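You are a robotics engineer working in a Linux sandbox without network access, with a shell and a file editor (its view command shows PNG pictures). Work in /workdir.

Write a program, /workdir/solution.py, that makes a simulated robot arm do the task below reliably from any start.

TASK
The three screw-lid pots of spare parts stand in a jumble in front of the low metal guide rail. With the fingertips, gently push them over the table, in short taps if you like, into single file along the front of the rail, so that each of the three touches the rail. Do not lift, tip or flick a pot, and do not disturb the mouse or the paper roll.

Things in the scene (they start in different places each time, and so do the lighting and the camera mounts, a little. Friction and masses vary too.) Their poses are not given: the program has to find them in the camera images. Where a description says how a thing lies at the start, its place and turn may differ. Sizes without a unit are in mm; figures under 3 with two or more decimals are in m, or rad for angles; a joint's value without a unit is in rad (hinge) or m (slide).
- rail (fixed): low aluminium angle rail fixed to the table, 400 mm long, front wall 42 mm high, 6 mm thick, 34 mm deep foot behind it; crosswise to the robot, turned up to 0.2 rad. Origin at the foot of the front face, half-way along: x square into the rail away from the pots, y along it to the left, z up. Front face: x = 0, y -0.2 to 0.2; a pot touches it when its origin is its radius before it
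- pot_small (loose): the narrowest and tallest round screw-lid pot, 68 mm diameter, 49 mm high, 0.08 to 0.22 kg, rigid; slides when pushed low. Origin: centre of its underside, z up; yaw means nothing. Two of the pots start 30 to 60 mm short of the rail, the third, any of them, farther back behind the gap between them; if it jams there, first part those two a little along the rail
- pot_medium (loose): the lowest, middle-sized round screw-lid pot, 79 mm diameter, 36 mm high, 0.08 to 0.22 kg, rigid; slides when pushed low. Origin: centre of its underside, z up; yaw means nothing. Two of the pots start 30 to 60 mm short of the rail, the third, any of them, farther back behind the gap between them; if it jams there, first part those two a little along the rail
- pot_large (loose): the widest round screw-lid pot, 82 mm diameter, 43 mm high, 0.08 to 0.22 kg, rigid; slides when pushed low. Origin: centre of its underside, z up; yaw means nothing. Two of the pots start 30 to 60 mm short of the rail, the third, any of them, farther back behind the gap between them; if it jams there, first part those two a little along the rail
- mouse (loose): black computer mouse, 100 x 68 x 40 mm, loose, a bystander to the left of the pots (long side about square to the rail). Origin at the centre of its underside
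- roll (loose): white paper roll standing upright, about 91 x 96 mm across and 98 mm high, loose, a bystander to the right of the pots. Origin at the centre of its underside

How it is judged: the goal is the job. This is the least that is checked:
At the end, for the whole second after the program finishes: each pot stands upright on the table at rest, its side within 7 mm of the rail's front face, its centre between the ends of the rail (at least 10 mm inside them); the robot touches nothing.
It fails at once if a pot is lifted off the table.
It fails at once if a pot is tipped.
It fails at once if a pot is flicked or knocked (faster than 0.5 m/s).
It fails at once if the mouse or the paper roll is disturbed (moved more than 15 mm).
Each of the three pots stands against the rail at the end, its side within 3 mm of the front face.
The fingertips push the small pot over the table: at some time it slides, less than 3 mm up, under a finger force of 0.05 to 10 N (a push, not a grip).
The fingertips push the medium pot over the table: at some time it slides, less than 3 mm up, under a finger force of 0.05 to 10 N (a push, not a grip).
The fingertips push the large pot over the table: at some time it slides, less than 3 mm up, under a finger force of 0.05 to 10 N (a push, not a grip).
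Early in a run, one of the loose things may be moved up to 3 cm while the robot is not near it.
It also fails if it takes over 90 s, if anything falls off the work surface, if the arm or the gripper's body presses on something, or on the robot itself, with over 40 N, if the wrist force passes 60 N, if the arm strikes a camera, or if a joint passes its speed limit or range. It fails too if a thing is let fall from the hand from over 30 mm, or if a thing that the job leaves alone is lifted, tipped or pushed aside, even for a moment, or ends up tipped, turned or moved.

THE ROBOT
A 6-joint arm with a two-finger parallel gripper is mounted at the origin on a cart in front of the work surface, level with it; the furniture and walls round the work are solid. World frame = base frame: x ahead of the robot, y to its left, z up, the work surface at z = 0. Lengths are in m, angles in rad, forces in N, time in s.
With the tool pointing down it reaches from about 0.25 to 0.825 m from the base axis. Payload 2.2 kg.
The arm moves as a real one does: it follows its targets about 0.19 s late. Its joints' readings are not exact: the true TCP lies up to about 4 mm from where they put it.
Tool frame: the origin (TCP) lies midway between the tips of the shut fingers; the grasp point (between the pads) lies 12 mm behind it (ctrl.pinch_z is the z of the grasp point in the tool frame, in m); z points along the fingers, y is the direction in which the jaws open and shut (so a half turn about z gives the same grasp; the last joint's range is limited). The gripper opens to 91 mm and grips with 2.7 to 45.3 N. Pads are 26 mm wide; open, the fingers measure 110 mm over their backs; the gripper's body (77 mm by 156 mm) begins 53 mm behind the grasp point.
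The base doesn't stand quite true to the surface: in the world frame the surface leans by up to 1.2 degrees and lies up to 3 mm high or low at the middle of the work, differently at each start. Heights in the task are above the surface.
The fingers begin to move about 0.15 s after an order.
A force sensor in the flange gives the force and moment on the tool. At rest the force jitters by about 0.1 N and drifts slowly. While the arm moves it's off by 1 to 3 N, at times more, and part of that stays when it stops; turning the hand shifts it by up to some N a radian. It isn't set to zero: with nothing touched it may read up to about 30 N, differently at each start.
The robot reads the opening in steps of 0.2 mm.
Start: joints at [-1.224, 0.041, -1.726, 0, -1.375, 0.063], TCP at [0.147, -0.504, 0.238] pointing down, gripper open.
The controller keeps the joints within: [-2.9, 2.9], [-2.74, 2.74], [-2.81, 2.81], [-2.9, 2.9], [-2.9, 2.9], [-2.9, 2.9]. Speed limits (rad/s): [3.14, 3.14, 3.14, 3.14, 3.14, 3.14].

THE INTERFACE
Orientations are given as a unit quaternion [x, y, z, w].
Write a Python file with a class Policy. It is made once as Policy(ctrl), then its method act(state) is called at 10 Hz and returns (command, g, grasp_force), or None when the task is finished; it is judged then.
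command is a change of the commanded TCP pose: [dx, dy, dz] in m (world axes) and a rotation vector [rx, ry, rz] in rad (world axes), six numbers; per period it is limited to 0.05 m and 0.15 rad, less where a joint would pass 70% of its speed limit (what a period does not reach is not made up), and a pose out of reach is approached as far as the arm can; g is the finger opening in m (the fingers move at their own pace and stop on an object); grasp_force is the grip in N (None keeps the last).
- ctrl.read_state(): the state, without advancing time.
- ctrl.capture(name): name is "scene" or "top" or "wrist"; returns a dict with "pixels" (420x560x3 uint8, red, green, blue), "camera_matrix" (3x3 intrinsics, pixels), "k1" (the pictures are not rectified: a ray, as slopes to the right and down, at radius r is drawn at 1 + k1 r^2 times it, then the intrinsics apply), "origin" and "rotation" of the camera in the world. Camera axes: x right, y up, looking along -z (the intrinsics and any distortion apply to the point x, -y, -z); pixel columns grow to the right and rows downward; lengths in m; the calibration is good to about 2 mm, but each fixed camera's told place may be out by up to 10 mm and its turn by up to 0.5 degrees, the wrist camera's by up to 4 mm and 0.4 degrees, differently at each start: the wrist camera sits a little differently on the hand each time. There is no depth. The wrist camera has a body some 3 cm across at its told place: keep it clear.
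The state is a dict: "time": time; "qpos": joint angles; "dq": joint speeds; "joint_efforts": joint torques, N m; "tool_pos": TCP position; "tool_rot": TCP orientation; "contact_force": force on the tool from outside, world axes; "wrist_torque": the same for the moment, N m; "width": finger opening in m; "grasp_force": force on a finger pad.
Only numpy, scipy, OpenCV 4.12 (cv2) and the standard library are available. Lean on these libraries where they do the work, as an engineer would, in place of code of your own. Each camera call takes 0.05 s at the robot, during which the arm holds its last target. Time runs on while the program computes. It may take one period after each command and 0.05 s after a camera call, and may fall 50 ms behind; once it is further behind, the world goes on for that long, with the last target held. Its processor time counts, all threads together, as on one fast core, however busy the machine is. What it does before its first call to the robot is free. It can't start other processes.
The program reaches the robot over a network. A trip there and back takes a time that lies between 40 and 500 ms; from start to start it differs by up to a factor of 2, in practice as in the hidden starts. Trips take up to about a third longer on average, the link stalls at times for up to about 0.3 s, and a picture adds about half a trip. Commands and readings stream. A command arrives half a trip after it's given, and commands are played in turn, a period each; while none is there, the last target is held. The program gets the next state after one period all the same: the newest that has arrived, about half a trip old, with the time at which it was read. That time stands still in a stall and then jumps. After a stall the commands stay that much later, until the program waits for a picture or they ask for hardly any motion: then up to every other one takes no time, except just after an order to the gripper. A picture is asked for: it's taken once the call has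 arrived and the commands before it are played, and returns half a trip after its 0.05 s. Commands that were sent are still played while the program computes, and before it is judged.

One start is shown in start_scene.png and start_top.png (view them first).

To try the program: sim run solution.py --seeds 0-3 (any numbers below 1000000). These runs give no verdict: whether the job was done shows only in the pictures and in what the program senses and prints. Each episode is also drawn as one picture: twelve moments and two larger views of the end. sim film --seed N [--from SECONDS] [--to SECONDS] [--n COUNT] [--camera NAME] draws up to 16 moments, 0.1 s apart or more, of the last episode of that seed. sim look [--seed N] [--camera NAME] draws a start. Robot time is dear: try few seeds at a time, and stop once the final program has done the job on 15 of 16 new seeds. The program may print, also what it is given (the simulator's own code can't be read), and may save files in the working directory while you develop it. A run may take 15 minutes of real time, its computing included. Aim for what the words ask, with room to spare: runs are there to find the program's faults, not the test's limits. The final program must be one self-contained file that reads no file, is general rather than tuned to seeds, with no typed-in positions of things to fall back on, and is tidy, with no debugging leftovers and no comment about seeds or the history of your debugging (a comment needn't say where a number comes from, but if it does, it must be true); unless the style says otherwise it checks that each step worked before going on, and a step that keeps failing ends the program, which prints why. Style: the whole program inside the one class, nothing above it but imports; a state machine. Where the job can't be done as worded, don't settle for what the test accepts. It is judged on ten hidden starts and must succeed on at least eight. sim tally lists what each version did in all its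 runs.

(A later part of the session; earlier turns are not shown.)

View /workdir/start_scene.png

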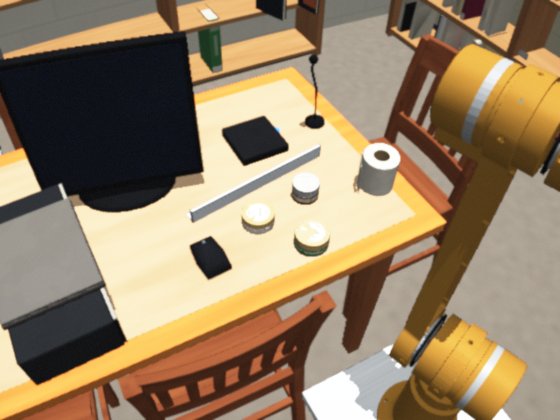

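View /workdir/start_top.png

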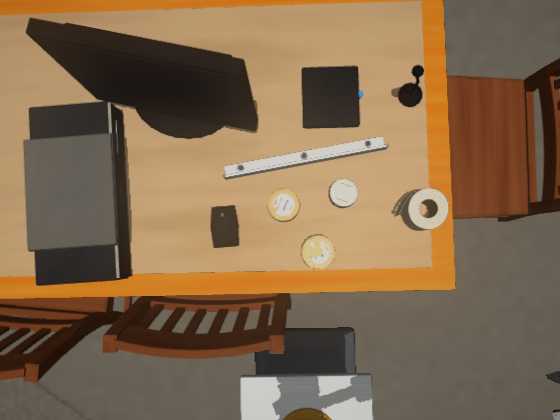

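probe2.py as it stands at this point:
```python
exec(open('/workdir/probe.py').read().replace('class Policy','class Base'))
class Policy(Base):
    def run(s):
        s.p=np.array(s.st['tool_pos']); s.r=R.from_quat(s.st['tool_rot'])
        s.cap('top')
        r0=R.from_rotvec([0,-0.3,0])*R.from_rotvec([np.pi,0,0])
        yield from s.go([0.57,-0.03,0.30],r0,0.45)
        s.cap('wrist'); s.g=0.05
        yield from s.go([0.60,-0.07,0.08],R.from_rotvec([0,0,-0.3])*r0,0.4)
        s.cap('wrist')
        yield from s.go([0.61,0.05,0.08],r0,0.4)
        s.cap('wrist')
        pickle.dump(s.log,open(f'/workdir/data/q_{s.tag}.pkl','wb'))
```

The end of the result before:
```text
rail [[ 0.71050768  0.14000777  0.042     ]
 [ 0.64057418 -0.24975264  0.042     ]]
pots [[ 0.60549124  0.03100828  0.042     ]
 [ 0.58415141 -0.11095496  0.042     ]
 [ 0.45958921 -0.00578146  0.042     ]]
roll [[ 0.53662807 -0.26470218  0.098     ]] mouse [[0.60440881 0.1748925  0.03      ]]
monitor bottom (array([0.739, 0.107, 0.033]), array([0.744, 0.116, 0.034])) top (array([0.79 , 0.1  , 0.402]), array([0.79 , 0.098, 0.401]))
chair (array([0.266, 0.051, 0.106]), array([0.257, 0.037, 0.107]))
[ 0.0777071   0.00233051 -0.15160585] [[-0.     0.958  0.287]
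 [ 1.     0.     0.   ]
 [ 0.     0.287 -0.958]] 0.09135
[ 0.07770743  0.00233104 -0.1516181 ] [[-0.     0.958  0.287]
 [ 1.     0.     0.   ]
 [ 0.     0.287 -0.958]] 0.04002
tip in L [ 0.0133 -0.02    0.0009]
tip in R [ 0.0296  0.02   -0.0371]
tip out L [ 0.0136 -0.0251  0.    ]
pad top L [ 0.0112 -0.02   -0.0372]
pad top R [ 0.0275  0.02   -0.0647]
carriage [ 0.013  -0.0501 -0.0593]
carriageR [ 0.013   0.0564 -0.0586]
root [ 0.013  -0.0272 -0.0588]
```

```bash
cd /workdir; sed -i 's/\[0,-0.3,0\]/[0,-0.2,0]/; s/\[0.57,-0.03,0.30\]/[0.51,-0.06,0.31]/; s/\[0.60,-0.07,0.08\]/[0.56,-0.10,0.08]/; s/\[0.61,0.05,0.08\]/[0.59,0.03,0.075]/' probe2.py; sed -i "s/if i%2: print.*/pass/; s/range(10)/range(5)/" probe.py; sim run probe2.py --seeds 1,2,6; ls data;  python3 -c "
import cv2,numpy as np,pickle,glob
rows=[]
for f in sorted(glob.glob('data/q_*')):
    L=pickle.load(open(f,'rb'))
    rows.append(np.hstack([d['pixels'][...,::-1] for d in L[1:]]))
cv2.imwrite('m.png',np.vstack(rows))
"
```

View /workdir/m.png

```text
seed 1: ran (8.54 s)
  peaks (forces smoothed over 0.04 s; joint_speed as a share of its limit): {'wrist_N': 1.16, 'joint_speed': 0.28}
  printed:
    ['IKError', 'capture', 'pinch_z', 'read_state'] -0.0115 165906
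    top 0.0 0.3333 [0.4991 0.0282 1.3435] [ 0.14688489 -0.50359819  0.23763898] [ 0.14688896 -0.50360025  0.2376406 ]
    wrist 3.0333 3.5417 [ 0.5555 -0.0631  0.4747] [ 0.50994841 -0.06051926  0.31074221] [ 0.51 -0.06  0.31]
    wrist 4.925 5.475 [ 0.6037 -0.1157  0.2463] [ 0.56039027 -0.10038598  0.08127004] [ 0.56 -0.1   0.08]
    wrist 6.5583 7.1 [0.6356 0.0264 0.2396] [0.59012058 0.02924066 0.07573641] [0.59  0.03  0.075]
seed 2: ran (7.69 s)
  peaks (forces smoothed over 0.04 s; joint_speed as a share of its limit): {'wrist_N': 1.3, 'joint_speed': 0.28}
  printed:
    ['IKError', 'capture', 'pinch_z', 'read_state'] -0.0115 165903
    top 0.0 0.2 [ 0.4618 -0.0018  1.3749] [ 0.14690493 -0.5035935   0.23764244] [ 0.14690945 -0.50359105  0.23764285]
    wrist 2.8917 3.2 [ 0.5555 -0.0631  0.4747] [ 0.50988026 -0.06056617  0.31074014] [ 0.51 -0.06  0.31]
    wrist 4.6 4.8833 [ 0.6037 -0.1157  0.2464] [ 0.5606314  -0.10028114  0.08165295] [ 0.56 -0.1   0.08]
    wrist 6.0083 6.3167 [0.6355 0.0263 0.2395] [0.58993512 0.02901143 0.07564092] [0.59  0.03  0.075]
seed 6: ran (8.26 s)
  peaks (forces smoothed over 0.04 s; joint_speed as a share of its limit): {'wrist_N': 1.27, 'joint_speed': 0.28}
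  printed:
    ['IKError', 'capture', 'pinch_z', 'read_state'] -0.0115 165903
    top 0.0 0.3 [4.8110e-01 1.3000e-03 1.3759e+00] [ 0.14689156 -0.50359782  0.23764174] [ 0.14688926 -0.50359721  0.23764386]
    wrist 2.9917 3.475 [ 0.5553 -0.0632  0.4745] [ 0.5098422  -0.060591    0.31068032] [ 0.51 -0.06  0.31]
    wrist 4.85 5.275 [ 0.6037 -0.1157  0.2464] [ 0.56055998 -0.10032727  0.08151581] [ 0.56 -0.1   0.08]
    wrist 6.3833 6.8417 [0.6355 0.0263 0.2395] [0.59004055 0.02907738 0.07567522] [0.59  0.03  0.075]
seed 1 drawn, picture: /workdir/pics/film_4_1.png
seed 2 drawn, picture: /workdir/pics/film_4_2.png
seed 6 drawn, picture: /workdir/pics/film_4_6.png
3 run
p_163955.pkl
q_165903.pkl
q_165906.pkl
```

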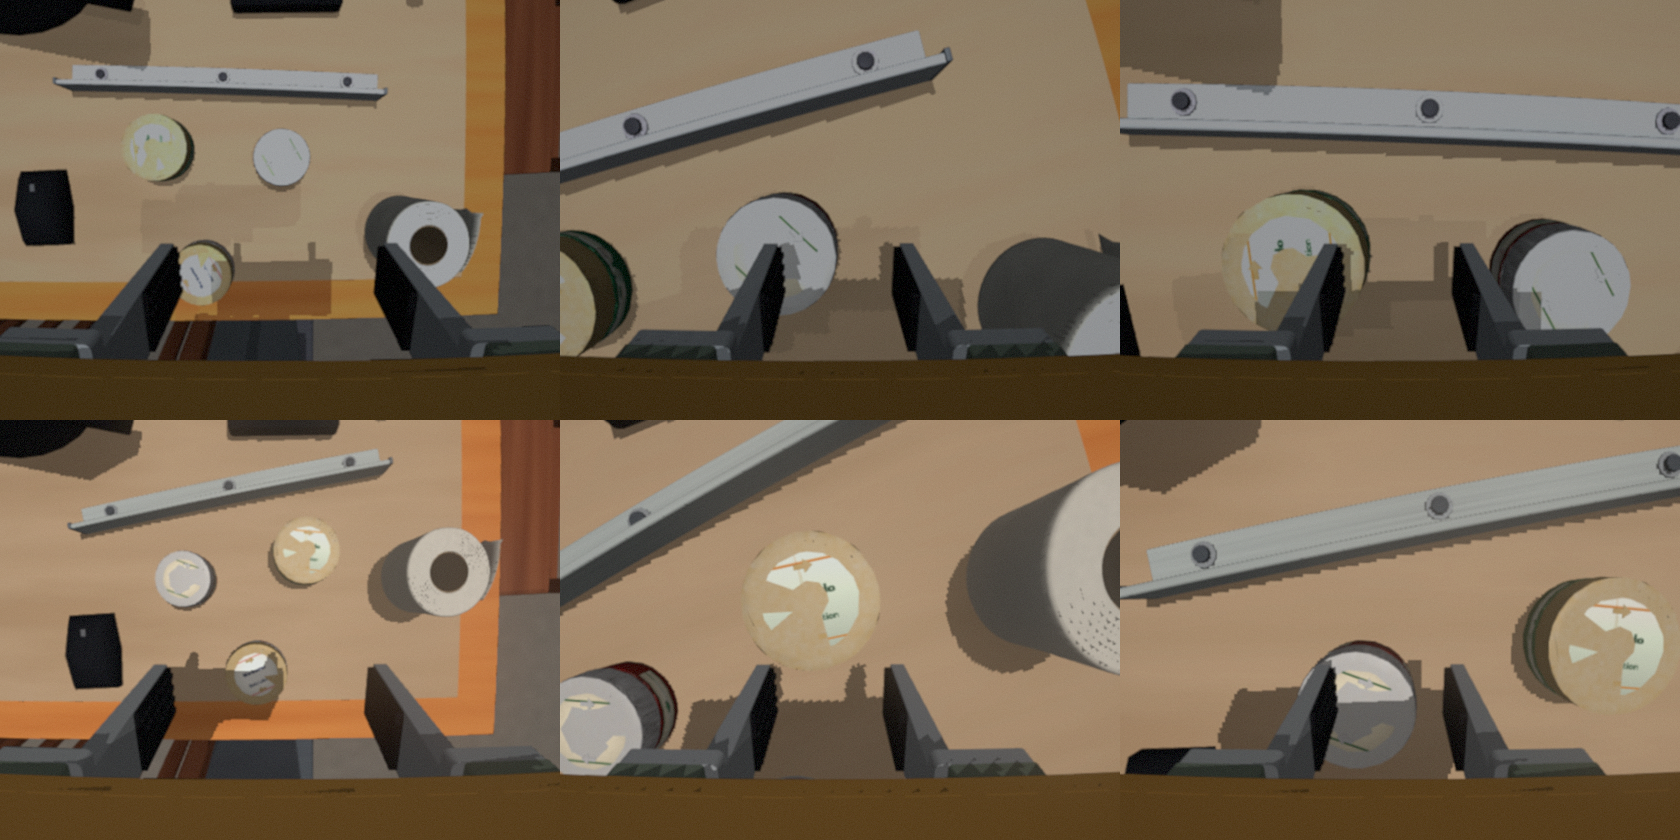

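```bash
cd /workdir; cat > solution.py <<'E'
from collections import deque

import cv2
import numpy as np
from scipy.optimize import least_squares
from scipy.spatial.transform import Rotation


class Policy:
    """Pushes three round pots into single file against a guide rail.

    The hand leans forward with its fingers parted by less than a pot's width, so the two
    fingertips cradle the pot low down and steer it while the wrist camera looks down on it.
    The fingers never close on a pot.

    States (each queues some motion and names the state that follows it):

        find_rail -> survey -> aim -> push -> seat -> withdraw -> survey ... -> done

    A step that does not work goes back to survey; one that keeps failing ends in stopped.
    Planning is done in the rail's frame: x square into the rail, y along it to the left.
    """

    PERIOD = 0.1
    LAST_START = 76.0           # no new push is begun after this time, s
    LAST_TAP = 85.0
    MAX_FAILURES = 3            # of any one step

    # Things, narrowest pot first.
    NAMES = ("small", "medium", "large")
    RADIUS = np.array([0.034, 0.0395, 0.041])
    HEIGHT = np.array([0.049, 0.036, 0.043])
    LID_RADIUS = np.array([0.034, 0.0395, 0.041])     # of the lid's outline seen from above
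    RAIL_HEIGHT, RAIL_HALF = 0.042, 0.2
    ROLL_HEIGHT, ROLL_RADIUS, ROLL_HOLE = 0.098, 0.048, 0.021

    # Hand.
    LEAN = 0.2                  # the fingertips lead, so that they touch the pot low
    FULL_OPENING = 0.091
    CRADLE = 0.6                # finger opening as a share of the pot's diameter
    CONE = 0.42                 # how far off the hand's heading the cradle steers a pot, rad
    PAD_HALF, FINGER_THICK = 0.013, 0.012
    FINGER_SPAN = (-0.022, 0.013)             # along the heading, below the height of a pot
    BODY_SPAN, BODY_HALF = (-0.058, 0.026), 0.078     # likewise, below the height of the roll

    # Heights of the fingertips, distances and speeds.
    SURVEY_Z, HOVER_Z, PUSH_Z = 0.32, 0.078, 0.014
    SURVEY_BACK = 0.195         # fingertips before the rail in the survey pose
    STANDOFF = 0.014            # fingertips come down this far short of the pot
    LOOK_GAP = 0.012            # the push pauses this far from the rail to measure the rest
    ENTRY_GAP = 0.06            # a pot is in its lane by here if it has to pass between others
    SPACING = 0.008             # wanted between neighbours in the file
    FAST, SLOW, GENTLE, CREEP = 0.40, 0.08, 0.045, 0.012
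    TAP = 0.0005
    TOUCH_FORCE, STOP_FORCE = 3.0, 15.0

    def __init__(self, ctrl):
        cv2.setNumThreads(1)
        self.ctrl = ctrl
        self.state = "find_rail"
        self.queue = deque()
        self.failures = {}
        self.reading = ctrl.read_state()
        self.position = np.array(self.reading["tool_pos"])      # commanded pose
        self.rotation = Rotation.from_quat(self.reading["tool_rot"])
        self.opening = self.FULL_OPENING
        self.free_force = None      # force reading with nothing touched, while the hand is low
        self.table_z = 0.0          # height of the table as the wrist camera has it
        self.rail = None            # x, y and heading of the rail's frame
        self.pots = None            # world x, y of each pot
        self.seated = np.zeros(3, bool)
        self.job = None

    def act(self, state):
        self.reading = state
        if self.free_force is not None and np.linalg.norm(self.force()) > self.STOP_FORCE:
            self.queue.clear()
            self.free_force = None
            self.state = self.failed("push", "the hand met too much force", "withdraw")
        while not self.queue:
            if self.state in ("done", "stopped"):
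                return None
            self.state = getattr(self, self.state)()
        step = self.queue.popleft()
        self.position = self.position + step[:3]
        self.rotation = Rotation.from_rotvec(step[3:]) * self.rotation
        return step, self.opening, None

    # ---------------------------------------------------------------- states

    def find_rail(self):
        """Finds the rail roughly with the top camera and takes the hand over the pots."""
        self.rail = self.detect_rail(self.ctrl.capture("top"))
        if self.rail is None:
            self.wait(0.5)
            return self.failed("find_rail", "no rail in the top picture", "find_rail")
        self.go_to_survey()
        return "survey"

    def survey(self):
        """Locates everything with the wrist camera, then finishes or picks the next push."""
        if max(self.failures.values(), default=0) >= self.MAX_FAILURES:
            return self.stop("a step keeps failing")
        picture = self.ctrl.capture("wrist")
        rail = self.fit_rail(picture, 0.0, 0.19, 0.035)
        scene = None
        if rail is not None:
            self.rail = rail
            scene = self.detect_things(picture)
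        if scene is None:
            self.go_to_survey(0.015 * (1 + self.failures.get("survey", 0)))
            return self.failed("survey", "cannot make out the rail and the five things", "survey")
        self.pots, roll, mouse = scene
        pots = self.to_rail(self.pots)
        gaps = -pots[:, 0] - self.RADIUS
        self.seated &= gaps < 0.003
        print(f"{self.reading['time']:.1f} s: gaps to the rail {np.round(gaps * 1e3, 1)} mm")
        if self.seated.all():
            print("done: all three pots stand against the rail")
            return "done"
        if self.reading["time"] > self.LAST_START:
            return self.stop("no time left for another push")
        self.job = self.plan(pots, roll, mouse)
        if self.job is None:
            self.wait(0.5)
            return self.failed("plan", "no push keeps clear of the other things", "survey")
        self.opening = 2 * self.CRADLE * self.RADIUS[self.job["pot"]]
        self.move(np.r_[self.start_point(), self.table_z + self.HOVER_Z], self.FAST,
                  self.hand_rotation(self.job["heading"]))
        self.wait(0.5)
        return "aim"

    def aim(self):
        """Measures the pot from close by, comes down behind it and pushes the first leg."""
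        i = self.job["pot"]
        picture = self.ctrl.capture("wrist")
        seen = self.locate_pot(picture, i, self.pots[i], 0.012)
        if seen is None:
            self.go_to_survey()
            return self.failed("aim", f"the {self.NAMES[i]} pot is not where it was", "survey")
        self.rail[:2] += seen - self.pots[i]     # keeps the rail where it was seen from the pot
        self.pots[i] = seen
        self.reading = self.ctrl.read_state()
        self.position = np.array(self.reading["tool_pos"])
        self.free_force = np.array(self.reading["contact_force"])
        start, z = self.start_point(), self.table_z + self.PUSH_Z
        self.move(np.r_[start, z + 0.045], self.SLOW)
        self.move(np.r_[start, z], self.SLOW)
        cradled = start + self.STANDOFF * self.direction(self.job["heading"])
        leg = self.to_world(self.job["via"]) - seen
        if self.job["gap"] > self.LOOK_GAP:
            self.move(np.r_[cradled, z], self.GENTLE)
        else:
            cradled = start
        self.move(np.r_[cradled + leg, z], self.GENTLE)
        self.pots[i] = seen + leg
        self.wait(0.4)
        return "push"

    def push(self):
        """Checks that the pot came along, measures what is left to the rail and pushes on."""
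        i = self.job["pot"]
        picture = self.ctrl.capture("wrist")
        seen = self.locate_pot(picture, i, self.pots[i], 0.012)
        if seen is None:
            return self.failed("push", f"the {self.NAMES[i]} pot left the fingertips", "withdraw")
        pot = self.to_rail(seen)
        if -pot[0] - self.RADIUS[i] > self.LOOK_GAP + 0.012:
            leg = self.to_world([-self.RADIUS[i] - self.LOOK_GAP, self.job["lane"]]) - seen
            self.move(self.position + np.r_[leg, 0], self.GENTLE)
            self.pots[i] = seen + leg
            self.wait(0.4)
            self.job["legs"] += 1
            if self.job["legs"] > 2:
                self.queue.clear()
                return self.failed("push", f"the {self.NAMES[i]} pot does not advance", "withdraw")
            return "push"
        rail = self.fit_rail(picture, pot[1], 0.085, 0.012)
        if rail is None:
            return self.failed("push", "cannot see the rail beyond the pot", "withdraw")
        self.rail = rail
        gap = -self.to_rail(seen)[0] - self.RADIUS[i]
        print(f"  {self.NAMES[i]} pot: {gap * 1e3:.1f} mm to go")
        self.pots[i] = seen
        if gap > 0.003:
            self.advance(gap - 0.0015)
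            self.wait(0.4)
            self.job["legs"] += 1
            return "push"
        self.job["pushing_force"] = self.resistance()
        self.job["taps"] = 0
        return "seat"

    def seat(self):
        """Taps the pot on until the rail is felt to stop it."""
        i = self.job["pot"]
        rise = self.resistance() - self.job["pushing_force"]
        print(f"    tap {self.job['taps']} rise {rise:.2f}", self.force().round(2), self.reading["grasp_force"], self.reading["width"], ((self.reading["tool_pos"]-self.position)*1e3).round(2))
        if rise > self.TOUCH_FORCE:
            self.seated[i] = True
            return "withdraw"
        if self.job["taps"] > 12 or self.reading["time"] > self.LAST_TAP:
            return self.failed("seat", f"the {self.NAMES[i]} pot met no rail", "withdraw")
        self.job["taps"] += 1
        self.advance(self.TAP)
        self.wait(0.6)
        return "seat"

    def withdraw(self):
        """Backs the fingertips off the pot, then rises to the survey pose."""
        self.free_force = None
        back = self.position - np.r_[0.01 * self.direction(self.job["heading"]), 0]
        self.move(back, self.GENTLE)
        self.move(np.r_[back[:2], self.table_z + self.HOVER_Z], 0.5 * self.FAST)
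        return "rise"

    def rise(self):
        self.go_to_survey()
        return "survey"

    def failed(self, step, why, then):
        """Counts a failure and returns the state to carry on with."""
        self.failures[step] = self.failures.get(step, 0) + 1
        print(f"{step} failed ({self.failures[step]} of {self.MAX_FAILURES}): {why}")
        if then == "find_rail" and self.failures[step] >= self.MAX_FAILURES:
            return self.stop("a step keeps failing")
        return then

    def stop(self, why):
        left = [name for name, seated in zip(self.NAMES, self.seated) if not seated]
        print(f"stopped: {why}; not at the rail: {', '.join(left)}")
        return "stopped"

    # ---------------------------------------------------------------- motion

    def move(self, position, speed, rotation=None):
        """Queues a smooth straight move that starts where the queued motion ends."""
        shift = position - self.position - sum(step[:3] for step in self.queue)
        turn = np.zeros(3)
        if rotation is not None:
            turn = (rotation * self.rotation.inv()).as_rotvec()
        seconds = max(np.linalg.norm(shift) / speed, np.linalg.norm(turn) / 0.8)
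        t = np.linspace(0, 1, int(np.ceil(seconds / self.PERIOD)) + 2)
        self.queue.extend(share * np.r_[shift, turn] for share in np.diff(t * t * (3 - 2 * t)))

    def wait(self, seconds):
        self.queue.extend(np.zeros(6) for _ in range(round(seconds / self.PERIOD)))

    def advance(self, distance):
        """Pushes the cradled pot this much nearer to the rail."""
        closing = self.job["closing"]
        shift = self.direction(closing) * distance / np.cos(closing)
        self.move(self.position + np.r_[shift, 0], self.CREEP)
        self.pots[self.job["pot"]] += shift

    def go_to_survey(self, higher=0.0):
        self.opening = self.FULL_OPENING
        self.move(np.r_[self.to_world([-self.SURVEY_BACK, 0]), self.SURVEY_Z + higher],
                  self.FAST, self.hand_rotation(0.0))
        self.wait(0.5)

    def hand_rotation(self, heading):
        return Rotation.from_euler("xyz", [np.pi, -self.LEAN, self.rail[2] + heading])

    def start_point(self):
        i = self.job["pot"]
        behind = self.reach(i) + self.STANDOFF
        return self.pots[i] - behind * self.direction(self.job["heading"])

    def reach(self, i):
        """How far ahead of the TCP the centre of a cradled pot lies."""
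        return self.PAD_HALF + self.RADIUS[i] * np.sqrt(1 - self.CRADLE ** 2)

    def force(self):
        return np.asarray(self.reading["contact_force"]) - self.free_force

    def resistance(self):
        """The force that holds the hand back from the rail."""
        return -self.force()[:2] @ self.direction(0.0)

    def direction(self, heading):
        """World unit vector of a heading given in the rail's frame."""
        return np.array([np.cos(self.rail[2] + heading), np.sin(self.rail[2] + heading)])

    def to_world(self, points):
        return self.rail[:2] + np.asarray(points) @ self.axes(self.rail[2])

    def to_rail(self, points):
        return (np.asarray(points) - self.rail[:2]) @ self.axes(self.rail[2]).T

    @staticmethod
    def axes(angle):
        """Rows are the x and y axes of a frame turned by this angle."""
        return np.array([[np.cos(angle), np.sin(angle)], [-np.sin(angle), np.cos(angle)]])

    # ---------------------------------------------------------------- planning

    def plan(self, pots, roll, mouse):
        """Gives each pot a lane, parting the outer two as needed, and returns the first push."""
        right, middle, left = np.argsort(pots[:, 1])
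        order = np.argsort(-pots[:, 0] - self.RADIUS)
        room = self.RADIUS + self.RADIUS[middle] + np.where(self.seated, 0.002, self.SPACING)
        centre = (pots[left, 1] - room[left] + pots[right, 1] + room[right]) / 2
        best, best_cost = None, np.inf
        for lane in np.r_[centre + np.arange(-8, 9) * 0.005, pots[middle, 1]]:
            lanes = np.empty(3)
            lanes[middle] = lane
            lanes[left] = max(pots[left, 1], lane + room[left])
            lanes[right] = min(pots[right, 1], lane - room[right])
            if np.abs(lanes).max() > self.RAIL_HALF - 0.03:
                continue
            places, jobs = pots.copy(), []
            cost = 20 * abs(lane - centre) if self.seated[[left, right]].all() else 0.0
            for i in order:
                if self.seated[i] and abs(lanes[i] - pots[i, 1]) < 1e-6:
                    continue
                job = self.plan_push(i, lanes[i], i == middle, places, roll, mouse)
                if job is None:
                    cost = np.inf
                    break
                jobs.append(job)
                cost += job["cost"] + 5 * self.seated[i]
                places[i] = -self.RADIUS[i], lanes[i]
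            if cost < best_cost:
                best, best_cost = jobs[0], cost
        return best

    def plan_push(self, i, lane, between, places, roll, mouse):
        """The best heading of the hand for pushing pot i to the rail in its lane, or None."""
        radius, start = self.RADIUS[i], places[i]
        gap = max(-start[0] - radius, 0.0)
        rest = min(gap, self.ENTRY_GAP if between else self.LOOK_GAP)
        end = np.array([-radius, lane])
        others = np.delete(np.c_[places, self.RADIUS], i, axis=0)
        bystanders = np.vstack([roll, mouse])
        half = self.CRADLE * radius + self.FINGER_THICK
        t = np.linspace(0, 1, 5)[:, None]
        best = None
        for heading in np.arange(-8, 9) * 0.14:
            closing = np.clip(0.0, heading - self.CONE, heading + self.CONE)
            via = end - rest * np.array([1, np.tan(closing)])
            leg = via - start
            course = np.arctan2(leg[1], leg[0]) if np.linalg.norm(leg) > 0.003 else heading
            if abs(course - heading) > self.CONE:
                continue
            path = np.vstack([start + t * leg, via + t * (end - via)])
            axes = self.axes(heading)
            hand = np.vstack([start - self.STANDOFF * axes[0], path]) - self.reach(i) * axes[0]
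            if self.clearance(path, axes, (0, 0), 0, others) < radius:
                continue
            clear = np.array([
                self.clearance(hand, axes, self.FINGER_SPAN, half, others),
                -(hand[-1, 0] + self.PAD_HALF * axes[0, 0] + half * abs(axes[1, 0])) + 0.006,
                self.clearance(hand, axes, self.FINGER_SPAN, half, bystanders),
                self.clearance(hand, axes, self.BODY_SPAN, self.BODY_HALF, roll),
                self.clearance(path, axes, (0, 0), 0, bystanders) - radius])
            if clear.min() < 0.002:
                continue
            cost = (heading ** 2 + (course - heading) ** 2 + 10 * abs(lane - start[1])
                    + np.sum((np.maximum([0.016, 0.016, 0.03, 0.03, 0.03] - clear, 0) / 0.012) ** 2))
            if best is None or cost < best["cost"]:
                best = dict(pot=i, lane=lane, heading=heading, closing=closing, via=via, gap=gap,
                            cost=cost, legs=0, clear=clear)
        return best

    @staticmethod
    def clearance(centres, axes, span, half, discs):
        """Least distance from a box, put at each of the centres, to discs (x, y, radius)."""
        local = (discs[None, :, :2] - centres[:, None]) @ axes.T
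        along = local[..., 0] - np.clip(local[..., 0], *span)
        across = local[..., 1] - np.clip(local[..., 1], -half, half)
        return np.min(np.hypot(along, across) - discs[:, 2])

    # ---------------------------------------------------------------- vision

    @staticmethod
    def project(picture, points):
        """Pixel columns and rows of world points."""
        local = (points - picture["origin"]) @ Rotation.from_quat(picture["rotation"]).as_matrix()
        slopes = local[..., :2] / local[..., 2:] * [-1, 1]
        slopes *= 1 + picture["k1"] * np.minimum(np.sum(slopes ** 2, -1, keepdims=True), 2)
        matrix = np.asarray(picture["camera_matrix"])
        return (slopes @ matrix[:2, :2].T + matrix[:2, 2]).astype(np.float32)

    def sample(self, picture, points, height):
        """Colours at a grid of world x, y points that lie at a height above the table."""
        z = np.full(points.shape[:2] + (1,), self.table_z + height)
        pixels = self.project(picture, np.concatenate([points, z], -1))
        return cv2.remap(picture["pixels"].astype(np.float32), pixels, None, cv2.INTER_LINEAR,
                         borderMode=cv2.BORDER_REPLICATE)

    @staticmethod
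    def grid(xs, ys):
        return np.stack(np.meshgrid(xs, ys, indexing="ij"), -1)

    @staticmethod
    def tints(colours):
        """Two hues and a weaker brightness, so that shadows count for less than lids."""
        red, green, blue = np.moveaxis(np.log(colours + 20), -1, 0)
        return np.dstack([red - green, blue - green, 0.4 * green])

    def detect_rail(self, picture):
        """Rough frame of the rail: the long bar that is paler than the table on both sides."""
        step = 0.004
        points = self.grid(np.arange(-0.3, 0.3, step), np.arange(-0.5, 0.5, step))
        ahead = np.array([0.55, 0.0])       # middle of the arm's reach
        best, best_score = None, 0.1
        for angle in np.arange(-0.24, 0.25, 0.02):
            world = ahead + points @ self.axes(angle)
            pale = np.log(self.sample(picture, world, self.RAIL_HEIGHT).min(-1) + 20)
            bar = cv2.blur(pale, (round(2 * self.RAIL_HALF / step), 7))
            score = (bar[8:-8] - np.maximum(bar[:-16], bar[16:]))[:, 50:-50]
            _, peak, _, (column, row) = cv2.minMaxLoc(score)
            if peak > best_score:
                front = world[row + 8 - 4, column + 50]
                best, best_score = np.r_[front, angle], peak
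        return best

    def fit_rail(self, picture, middle, half, search):
        """Corrects the rail's frame from the edge between its dark face and its bright top."""
        step = search / 60
        xs, ys = np.arange(-60, 61) * step, np.linspace(-half, half, 81)
        world = self.to_world(self.grid(xs, middle + ys))
        pale = cv2.GaussianBlur(self.sample(picture, world, self.RAIL_HEIGHT).min(-1), (0, 0), 1.0)
        rising = np.gradient(pale, axis=0)
        votes = np.clip(rising, 0, np.percentile(rising.max(0), 50))
        columns = np.arange(len(ys))
        ends = self.grid(np.arange(-24, 25), np.arange(24, 97)).reshape(-1, 2)
        lines = np.rint(ends[:, 1:] + ends[:, :1] * ys / half).astype(int)
        rows = lines[np.argmax(votes[lines, columns].sum(1))]
        window = np.clip(rows + np.arange(-4, 5)[:, None], 0, len(xs) - 1)
        weights = np.maximum(rising[window, columns], 0) ** 2 + 1e-9
        edge = np.sum(weights * xs[window], 0) / weights.sum(0)
        strong = weights.sum(0) > 0.3 * np.median(weights.sum(0))
        fit = least_squares(lambda p: (p[0] + p[1] * ys - edge)[strong], [np.median(edge), 0],
                            loss="cauchy", f_scale=0.5 * step, x_scale=[1, 10])
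        contrast = pale[np.minimum(rows + 8, 120), columns] / (pale[rows - 8, columns] + 1)
        self.dbg = (np.sum(np.abs(fit.fun) < 1.5 * step) / len(ys), np.median(contrast))
        if np.sum(np.abs(fit.fun) < 1.5 * step) < 0.4 * len(ys) or np.median(contrast) < 1.15:
            return None
        offset, slope = fit.x
        return np.r_[self.to_world([offset - slope * middle, 0]), self.rail[2] - np.arctan(slope)]

    def ring_scores(self, colours, radii):
        """For each radius (in cells) and centre, the share of a circle that follows an edge."""
        tints = cv2.GaussianBlur(self.tints(colours), (0, 0), 0.8)
        down, across = np.gradient(tints, axis=(0, 1))
        energy = np.sum(down ** 2 + across ** 2, -1) + 0.012 ** 2
        cos2 = np.sum(down ** 2 - across ** 2, -1) / energy
        sin2 = np.sum(2 * down * across, -1) / energy
        scores = []
        for radius in radii:
            cells = np.arange(-int(radius) - 2, int(radius) + 3)
            x, y = np.meshgrid(cells, cells, indexing="ij")
            ring = np.maximum(1 - np.abs(np.hypot(x, y) - radius), 0)
            ring, angle = ring / ring.sum(), 2 * np.arctan2(y, x)
            scores.append(cv2.filter2D(cos2, -1, ring * np.cos(angle))
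                          + cv2.filter2D(sin2, -1, ring * np.sin(angle)))
        return np.array(scores)

    def fit_lid(self, picture, centre, radius, height, step):
        """Refines a circle on the colour edges near it; returns x, y, radius and edge share."""
        angles = np.linspace(0, 2 * np.pi, 120, endpoint=False)
        spokes = np.c_[np.cos(angles), np.sin(angles)]
        circle = np.r_[centre, radius]
        for reach in (6, 3):
            radii = circle[2] + np.arange(-12, 13) * step / 2
            colours = self.sample(picture, circle[:2] + spokes[:, None] * radii[:, None], height)
            tints = cv2.GaussianBlur(self.tints(colours), (0, 0), 1.4, sigmaY=0.7)
            strength = np.linalg.norm(np.gradient(tints, axis=1), axis=-1)
            inner = strength[:, 1:-1]
            peaks = (inner >= strength[:, :-2]) & (inner > strength[:, 2:]) & (inner > 0.004)
            offsets = np.abs(np.arange(-11, 12))
            merit = peaks * (offsets <= reach) * inner * np.exp(-(offsets / reach) ** 2)
            found = np.flatnonzero(merit.max(1) > 0)
            if len(found) < 30:
                return np.r_[circle, 0.0]
            k = merit[found].argmax(1) + 1
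            a, b, c = (strength[found, k + d] for d in (-1, 0, 1))
            edge = radii[k] + step / 4 * (a - c) / (a - 2 * b + c)
            points = circle[:2] + spokes[found] * edge[:, None]
            fit = least_squares(lambda p: np.linalg.norm(points - p[:2], axis=1) - p[2], circle,
                                loss="cauchy", f_scale=0.5 * step)
            circle = fit.x
        return np.r_[circle, np.sum(np.abs(fit.fun) < step) / len(angles)]

    def detect_things(self, picture):
        """World x, y of the pots, and the roll and the mouse as discs in the rail's frame."""
        step, level = 0.0015, self.HEIGHT.mean()
        points = self.grid(np.arange(-0.33, 0.0, step), np.arange(-0.36, 0.36, step))
        world = self.to_world(points)

        rings = self.ring_scores(self.sample(picture, world, self.ROLL_HEIGHT),
                                 np.r_[self.ROLL_HOLE - step, self.ROLL_HOLE, 0.044, 0.0455] / step)
        score = (rings[:2].max(0) + rings[2:].max(0)) * (points[..., 1] < 0)
        roll = points[np.unravel_index(score.argmax(), score.shape)]
        self.dbg2 = [score.max()]
        if score.max() < 0.7:
            return None

        colours = self.sample(picture, world, level)
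        radii = np.arange(0.0315, 0.0435, step)
        rings = self.ring_scores(colours, radii / step)
        rings *= (np.linalg.norm(points - roll, axis=-1) > 0.07) & (points[..., 0] < -0.025)
        lids = []
        for _ in range(3):
            k, row, column = np.unravel_index(rings.argmax(), rings.shape)
            self.dbg2.append(rings.max())
            if rings.max() < 0.35:
                return None
            lids.append(self.fit_lid(picture, world[row, column], radii[k], level, 0.0012))
            rings *= np.linalg.norm(points - points[row, column], axis=-1) > 0.06
        self.dbg2.append(rings.max())
        lids = np.array(sorted(lids, key=lambda lid: lid[2]))
        camera, depth = picture["origin"][:2], picture["origin"][2] - self.table_z
        scale = (depth - self.HEIGHT) / (depth - level)
        self.dbg2 += list(lids[:, 2] * scale * 1e3) + list(lids[:, 3])
        if np.abs(lids[:, 2] * scale / self.LID_RADIUS - 1).max() > 0.07:
            return None
        pots = camera + (lids[:, :2] - camera) * scale[:, None]

        mouse = self.detect_mouse(self.sample(picture, world, 0.02), points, step,
                                  self.to_rail(pots)[:, 1].max())
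        return None if mouse is None else (pots, np.r_[roll, self.ROLL_RADIUS][None], mouse)

    @staticmethod
    def detect_mouse(colours, points, step, beyond):
        """Outline of the dark thing to the left of the pots, as discs of no radius."""
        brightness = colours.max(-1)
        dark = (brightness < 0.48 * np.median(brightness)) & (points[..., 1] > beyond)
        disc = cv2.getStructuringElement(cv2.MORPH_ELLIPSE, (round(0.04 / step),) * 2)
        dark = cv2.morphologyEx(dark.astype(np.uint8), cv2.MORPH_CLOSE, np.ones((7, 7)))
        dark = cv2.morphologyEx(dark, cv2.MORPH_OPEN, disc)
        outlines = [c[:, 0] for c in cv2.findContours(dark, cv2.RETR_EXTERNAL, cv2.CHAIN_APPROX_NONE)[0]
                    if cv2.contourArea(c) * step ** 2 > 0.003]
        if not outlines:
            return None
        outline = max(outlines, key=lambda c: c[:, 1].mean())[::6]
        return np.c_[points[outline[:, 1], outline[:, 0]], np.full(len(outline), 0.003)]

    def locate_pot(self, picture, i, guess, search):
        """World x, y of a pot seen from close by; its apparent size gives the table's height."""
        camera, depth = picture["origin"][:2], picture["origin"][2] - self.table_z - self.HEIGHT[i]
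        step = 0.0007
        span = np.arange(-90, 91) * step
        world = guess + self.grid(span, span)
        radii = self.LID_RADIUS[i] * np.linspace(0.93, 1.07, 9)
        rings = self.ring_scores(self.sample(picture, world, self.HEIGHT[i]), radii / step)
        rings *= np.linalg.norm(world - guess, axis=-1) < search + 0.003
        k, row, column = np.unravel_index(rings.argmax(), rings.shape)
        lid = self.fit_lid(picture, world[row, column], radii[k], self.HEIGHT[i], step)
        self.dbg3 = (rings.max(), lid)
        if rings.max() < 0.25 or lid[3] < 0.4 or np.linalg.norm(lid[:2] - guess) > search:
            return None
        scale = self.LID_RADIUS[i] / lid[2]
        self.table_z += depth * (1 - scale)
        return camera + (lid[:2] - camera) * scale
E
cat > vt.py <<'E'
import pickle,glob,sys,time,cv2,numpy as np
from solution import Policy
np.set_printoptions(precision=4,suppress=True,linewidth=200)
class C:
    def read_state(s): return dict(tool_pos=[0,0,0],tool_rot=[1,0,0,0],time=0)
def draw(P,d,im,xy,z,col):
    for u in P.project(d,np.c_[xy,np.full(len(xy),z)]): cv2.circle(im,tuple(np.int32((u+.5)*2*16-8)),12,col,-1,cv2.LINE_AA,4)
a=np.linspace(0,6.28,30); ci=np.c_[np.cos(a),np.sin(a)]
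big=lambda d: cv2.resize(d['pixels'][...,::-1],None,fx=2,fy=2,interpolation=cv2.INTER_CUBIC)
if __name__=='__main__':
  rows=[]
  for f in sorted(glob.glob('data/q_*')):
    L=pickle.load(open(f,'rb')); P=Policy(C())
    t=time.time();P.rail=P.detect_rail(L[0]);print('top',P.rail,time.time()-t)
    t=time.time();P.rail=P.fit_rail(L[1],0,.19,.035);print('rail',P.rail,P.dbg,time.time()-t)
    t=time.time();s=P.detect_things(L[1]);print(np.array(P.dbg2),time.time()-t); pots,roll,mouse=s
    print(P.to_rail(pots),roll)
    t=time.time();print(P.plan(P.to_rail(pots),roll,mouse),time.time()-t)
    im=big(L[1])
    for i in range(3): draw(P,L[1],im,pots[i]+ci*P.LID_RADIUS[i],P.HEIGHT[i],(0,0,255))
    draw(P,L[1],im,P.to_world(roll[0,:2])+ci*.048,.098,(255,0,0));draw(P,L[1],im,P.to_world(mouse[:,:2]),.02,(0,255,0))
    draw(P,L[1],im,P.to_world(np.c_[np.zeros(30),np.linspace(-.2,.2,30)]),.042,(0,0,255))
    ims=[im]
    for d in L[2:]:
        im=big(d)
        for i in range(3):
            if np.linalg.norm(pots[i]-d['origin'][:2])<0.07:
                P.table_z=0;t=time.time();p=P.locate_pot(d,i,pots[i],.012);print(i,p,pots[i],P.table_z,P.dbg3,time.time()-t)
                if p is not None: draw(P,d,im,p+ci*P.LID_RADIUS[i],P.HEIGHT[i]+P.table_z,(0,0,255))
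        ims.append(im)
    rows.append(np.hstack(ims[:2]))
  cv2.imwrite('m.png',np.vstack(rows))
E
python3 vt.py
```

View /workdir/m.png

```text
top [ 0.6546  0.0118 -0.04  ] 0.2830159664154053
rail [ 0.6514  0.012  -0.0391] (np.float64(1.0), np.float32(3.3896437)) 0.02851700782775879
[ 1.654   0.9679  0.8294  0.7419  0.5464 34.0111 35.7993 40.4583  1.      0.6917  0.95  ] 0.41951966285705566
Traceback (most recent call last):
  File "/workdir/vt.py", line 16, in <module>
    t=time.time();s=P.detect_things(L[1]);print(np.array(P.dbg2),time.time()-t); pots,roll,mouse=s
                                                                                 ^^^^^^^^^^^^^^^
TypeError: cannot unpack non-iterable NoneType object
```

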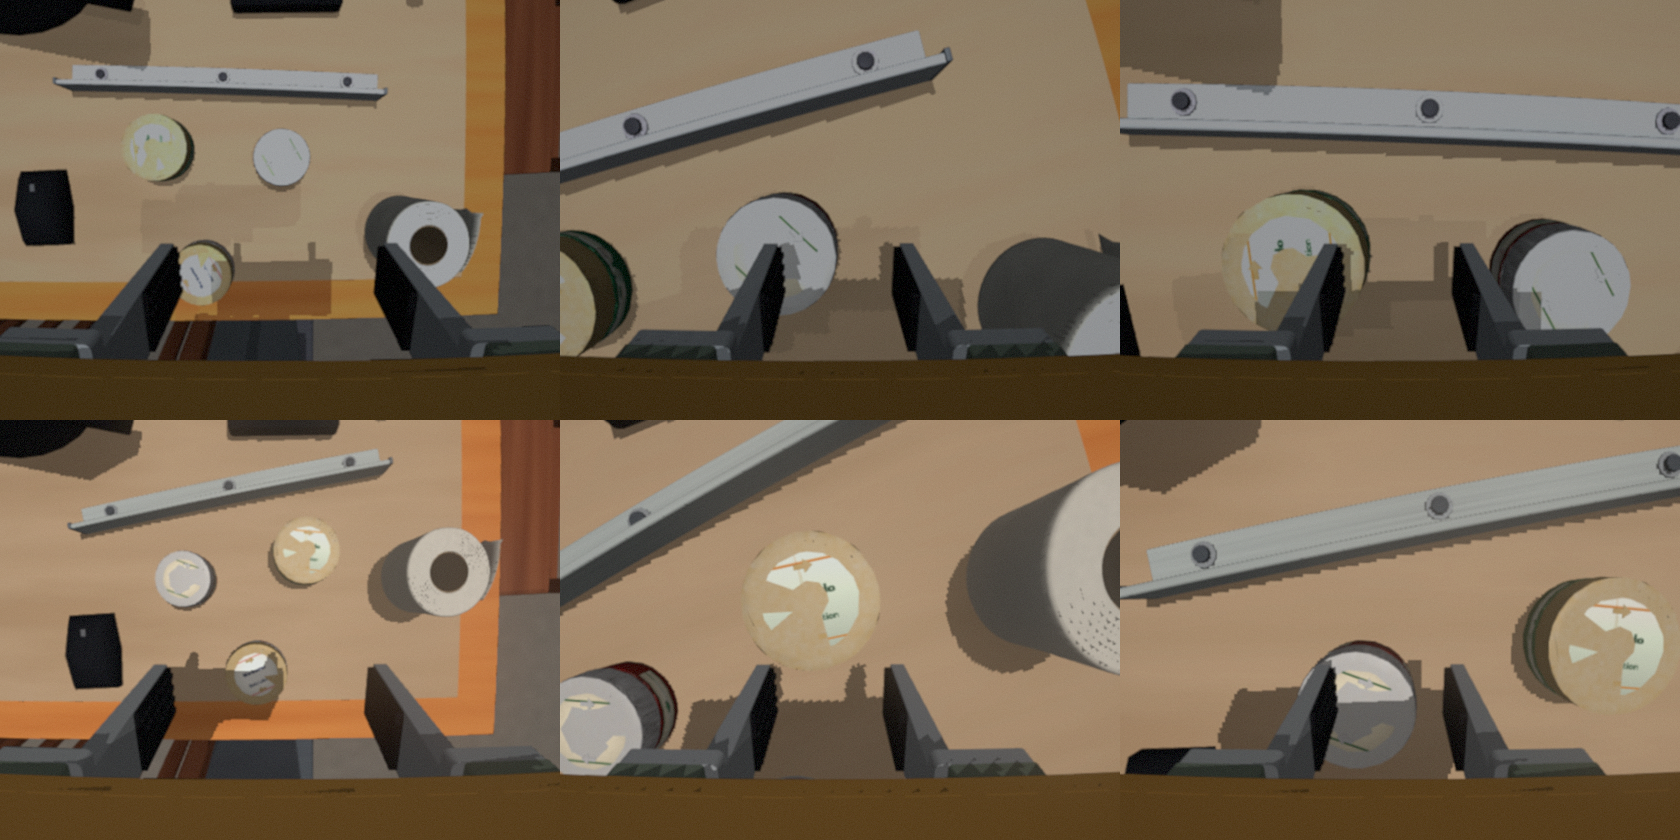

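```bash
cd /workdir; cat > z.py <<'E'
from vt import *
rows=[]
for f,(x,y) in zip(sorted(glob.glob('data/q_*')),[(205,272),(257,252)]):
    L=pickle.load(open(f,'rb'));im=L[1]['pixels'][y-50:y+50,x-50:x+50]
    t=Policy.tints(cv2.GaussianBlur(im.astype(np.float32),(0,0),.8))
    ims=[im[...,::-1]]+[np.dstack([cv2.normalize(np.clip(t[...,k],*np.percentile(t[...,k],[3,97])),None,0,255,cv2.NORM_MINMAX).astype(np.uint8)]*3) for k in range(3)]
    rows.append(np.hstack(ims))
cv2.imwrite('m.png',cv2.resize(np.vstack(rows),None,fx=4,fy=4,interpolation=cv2.INTER_CUBIC))
E
python3 z.py
```

View /workdir/m.png

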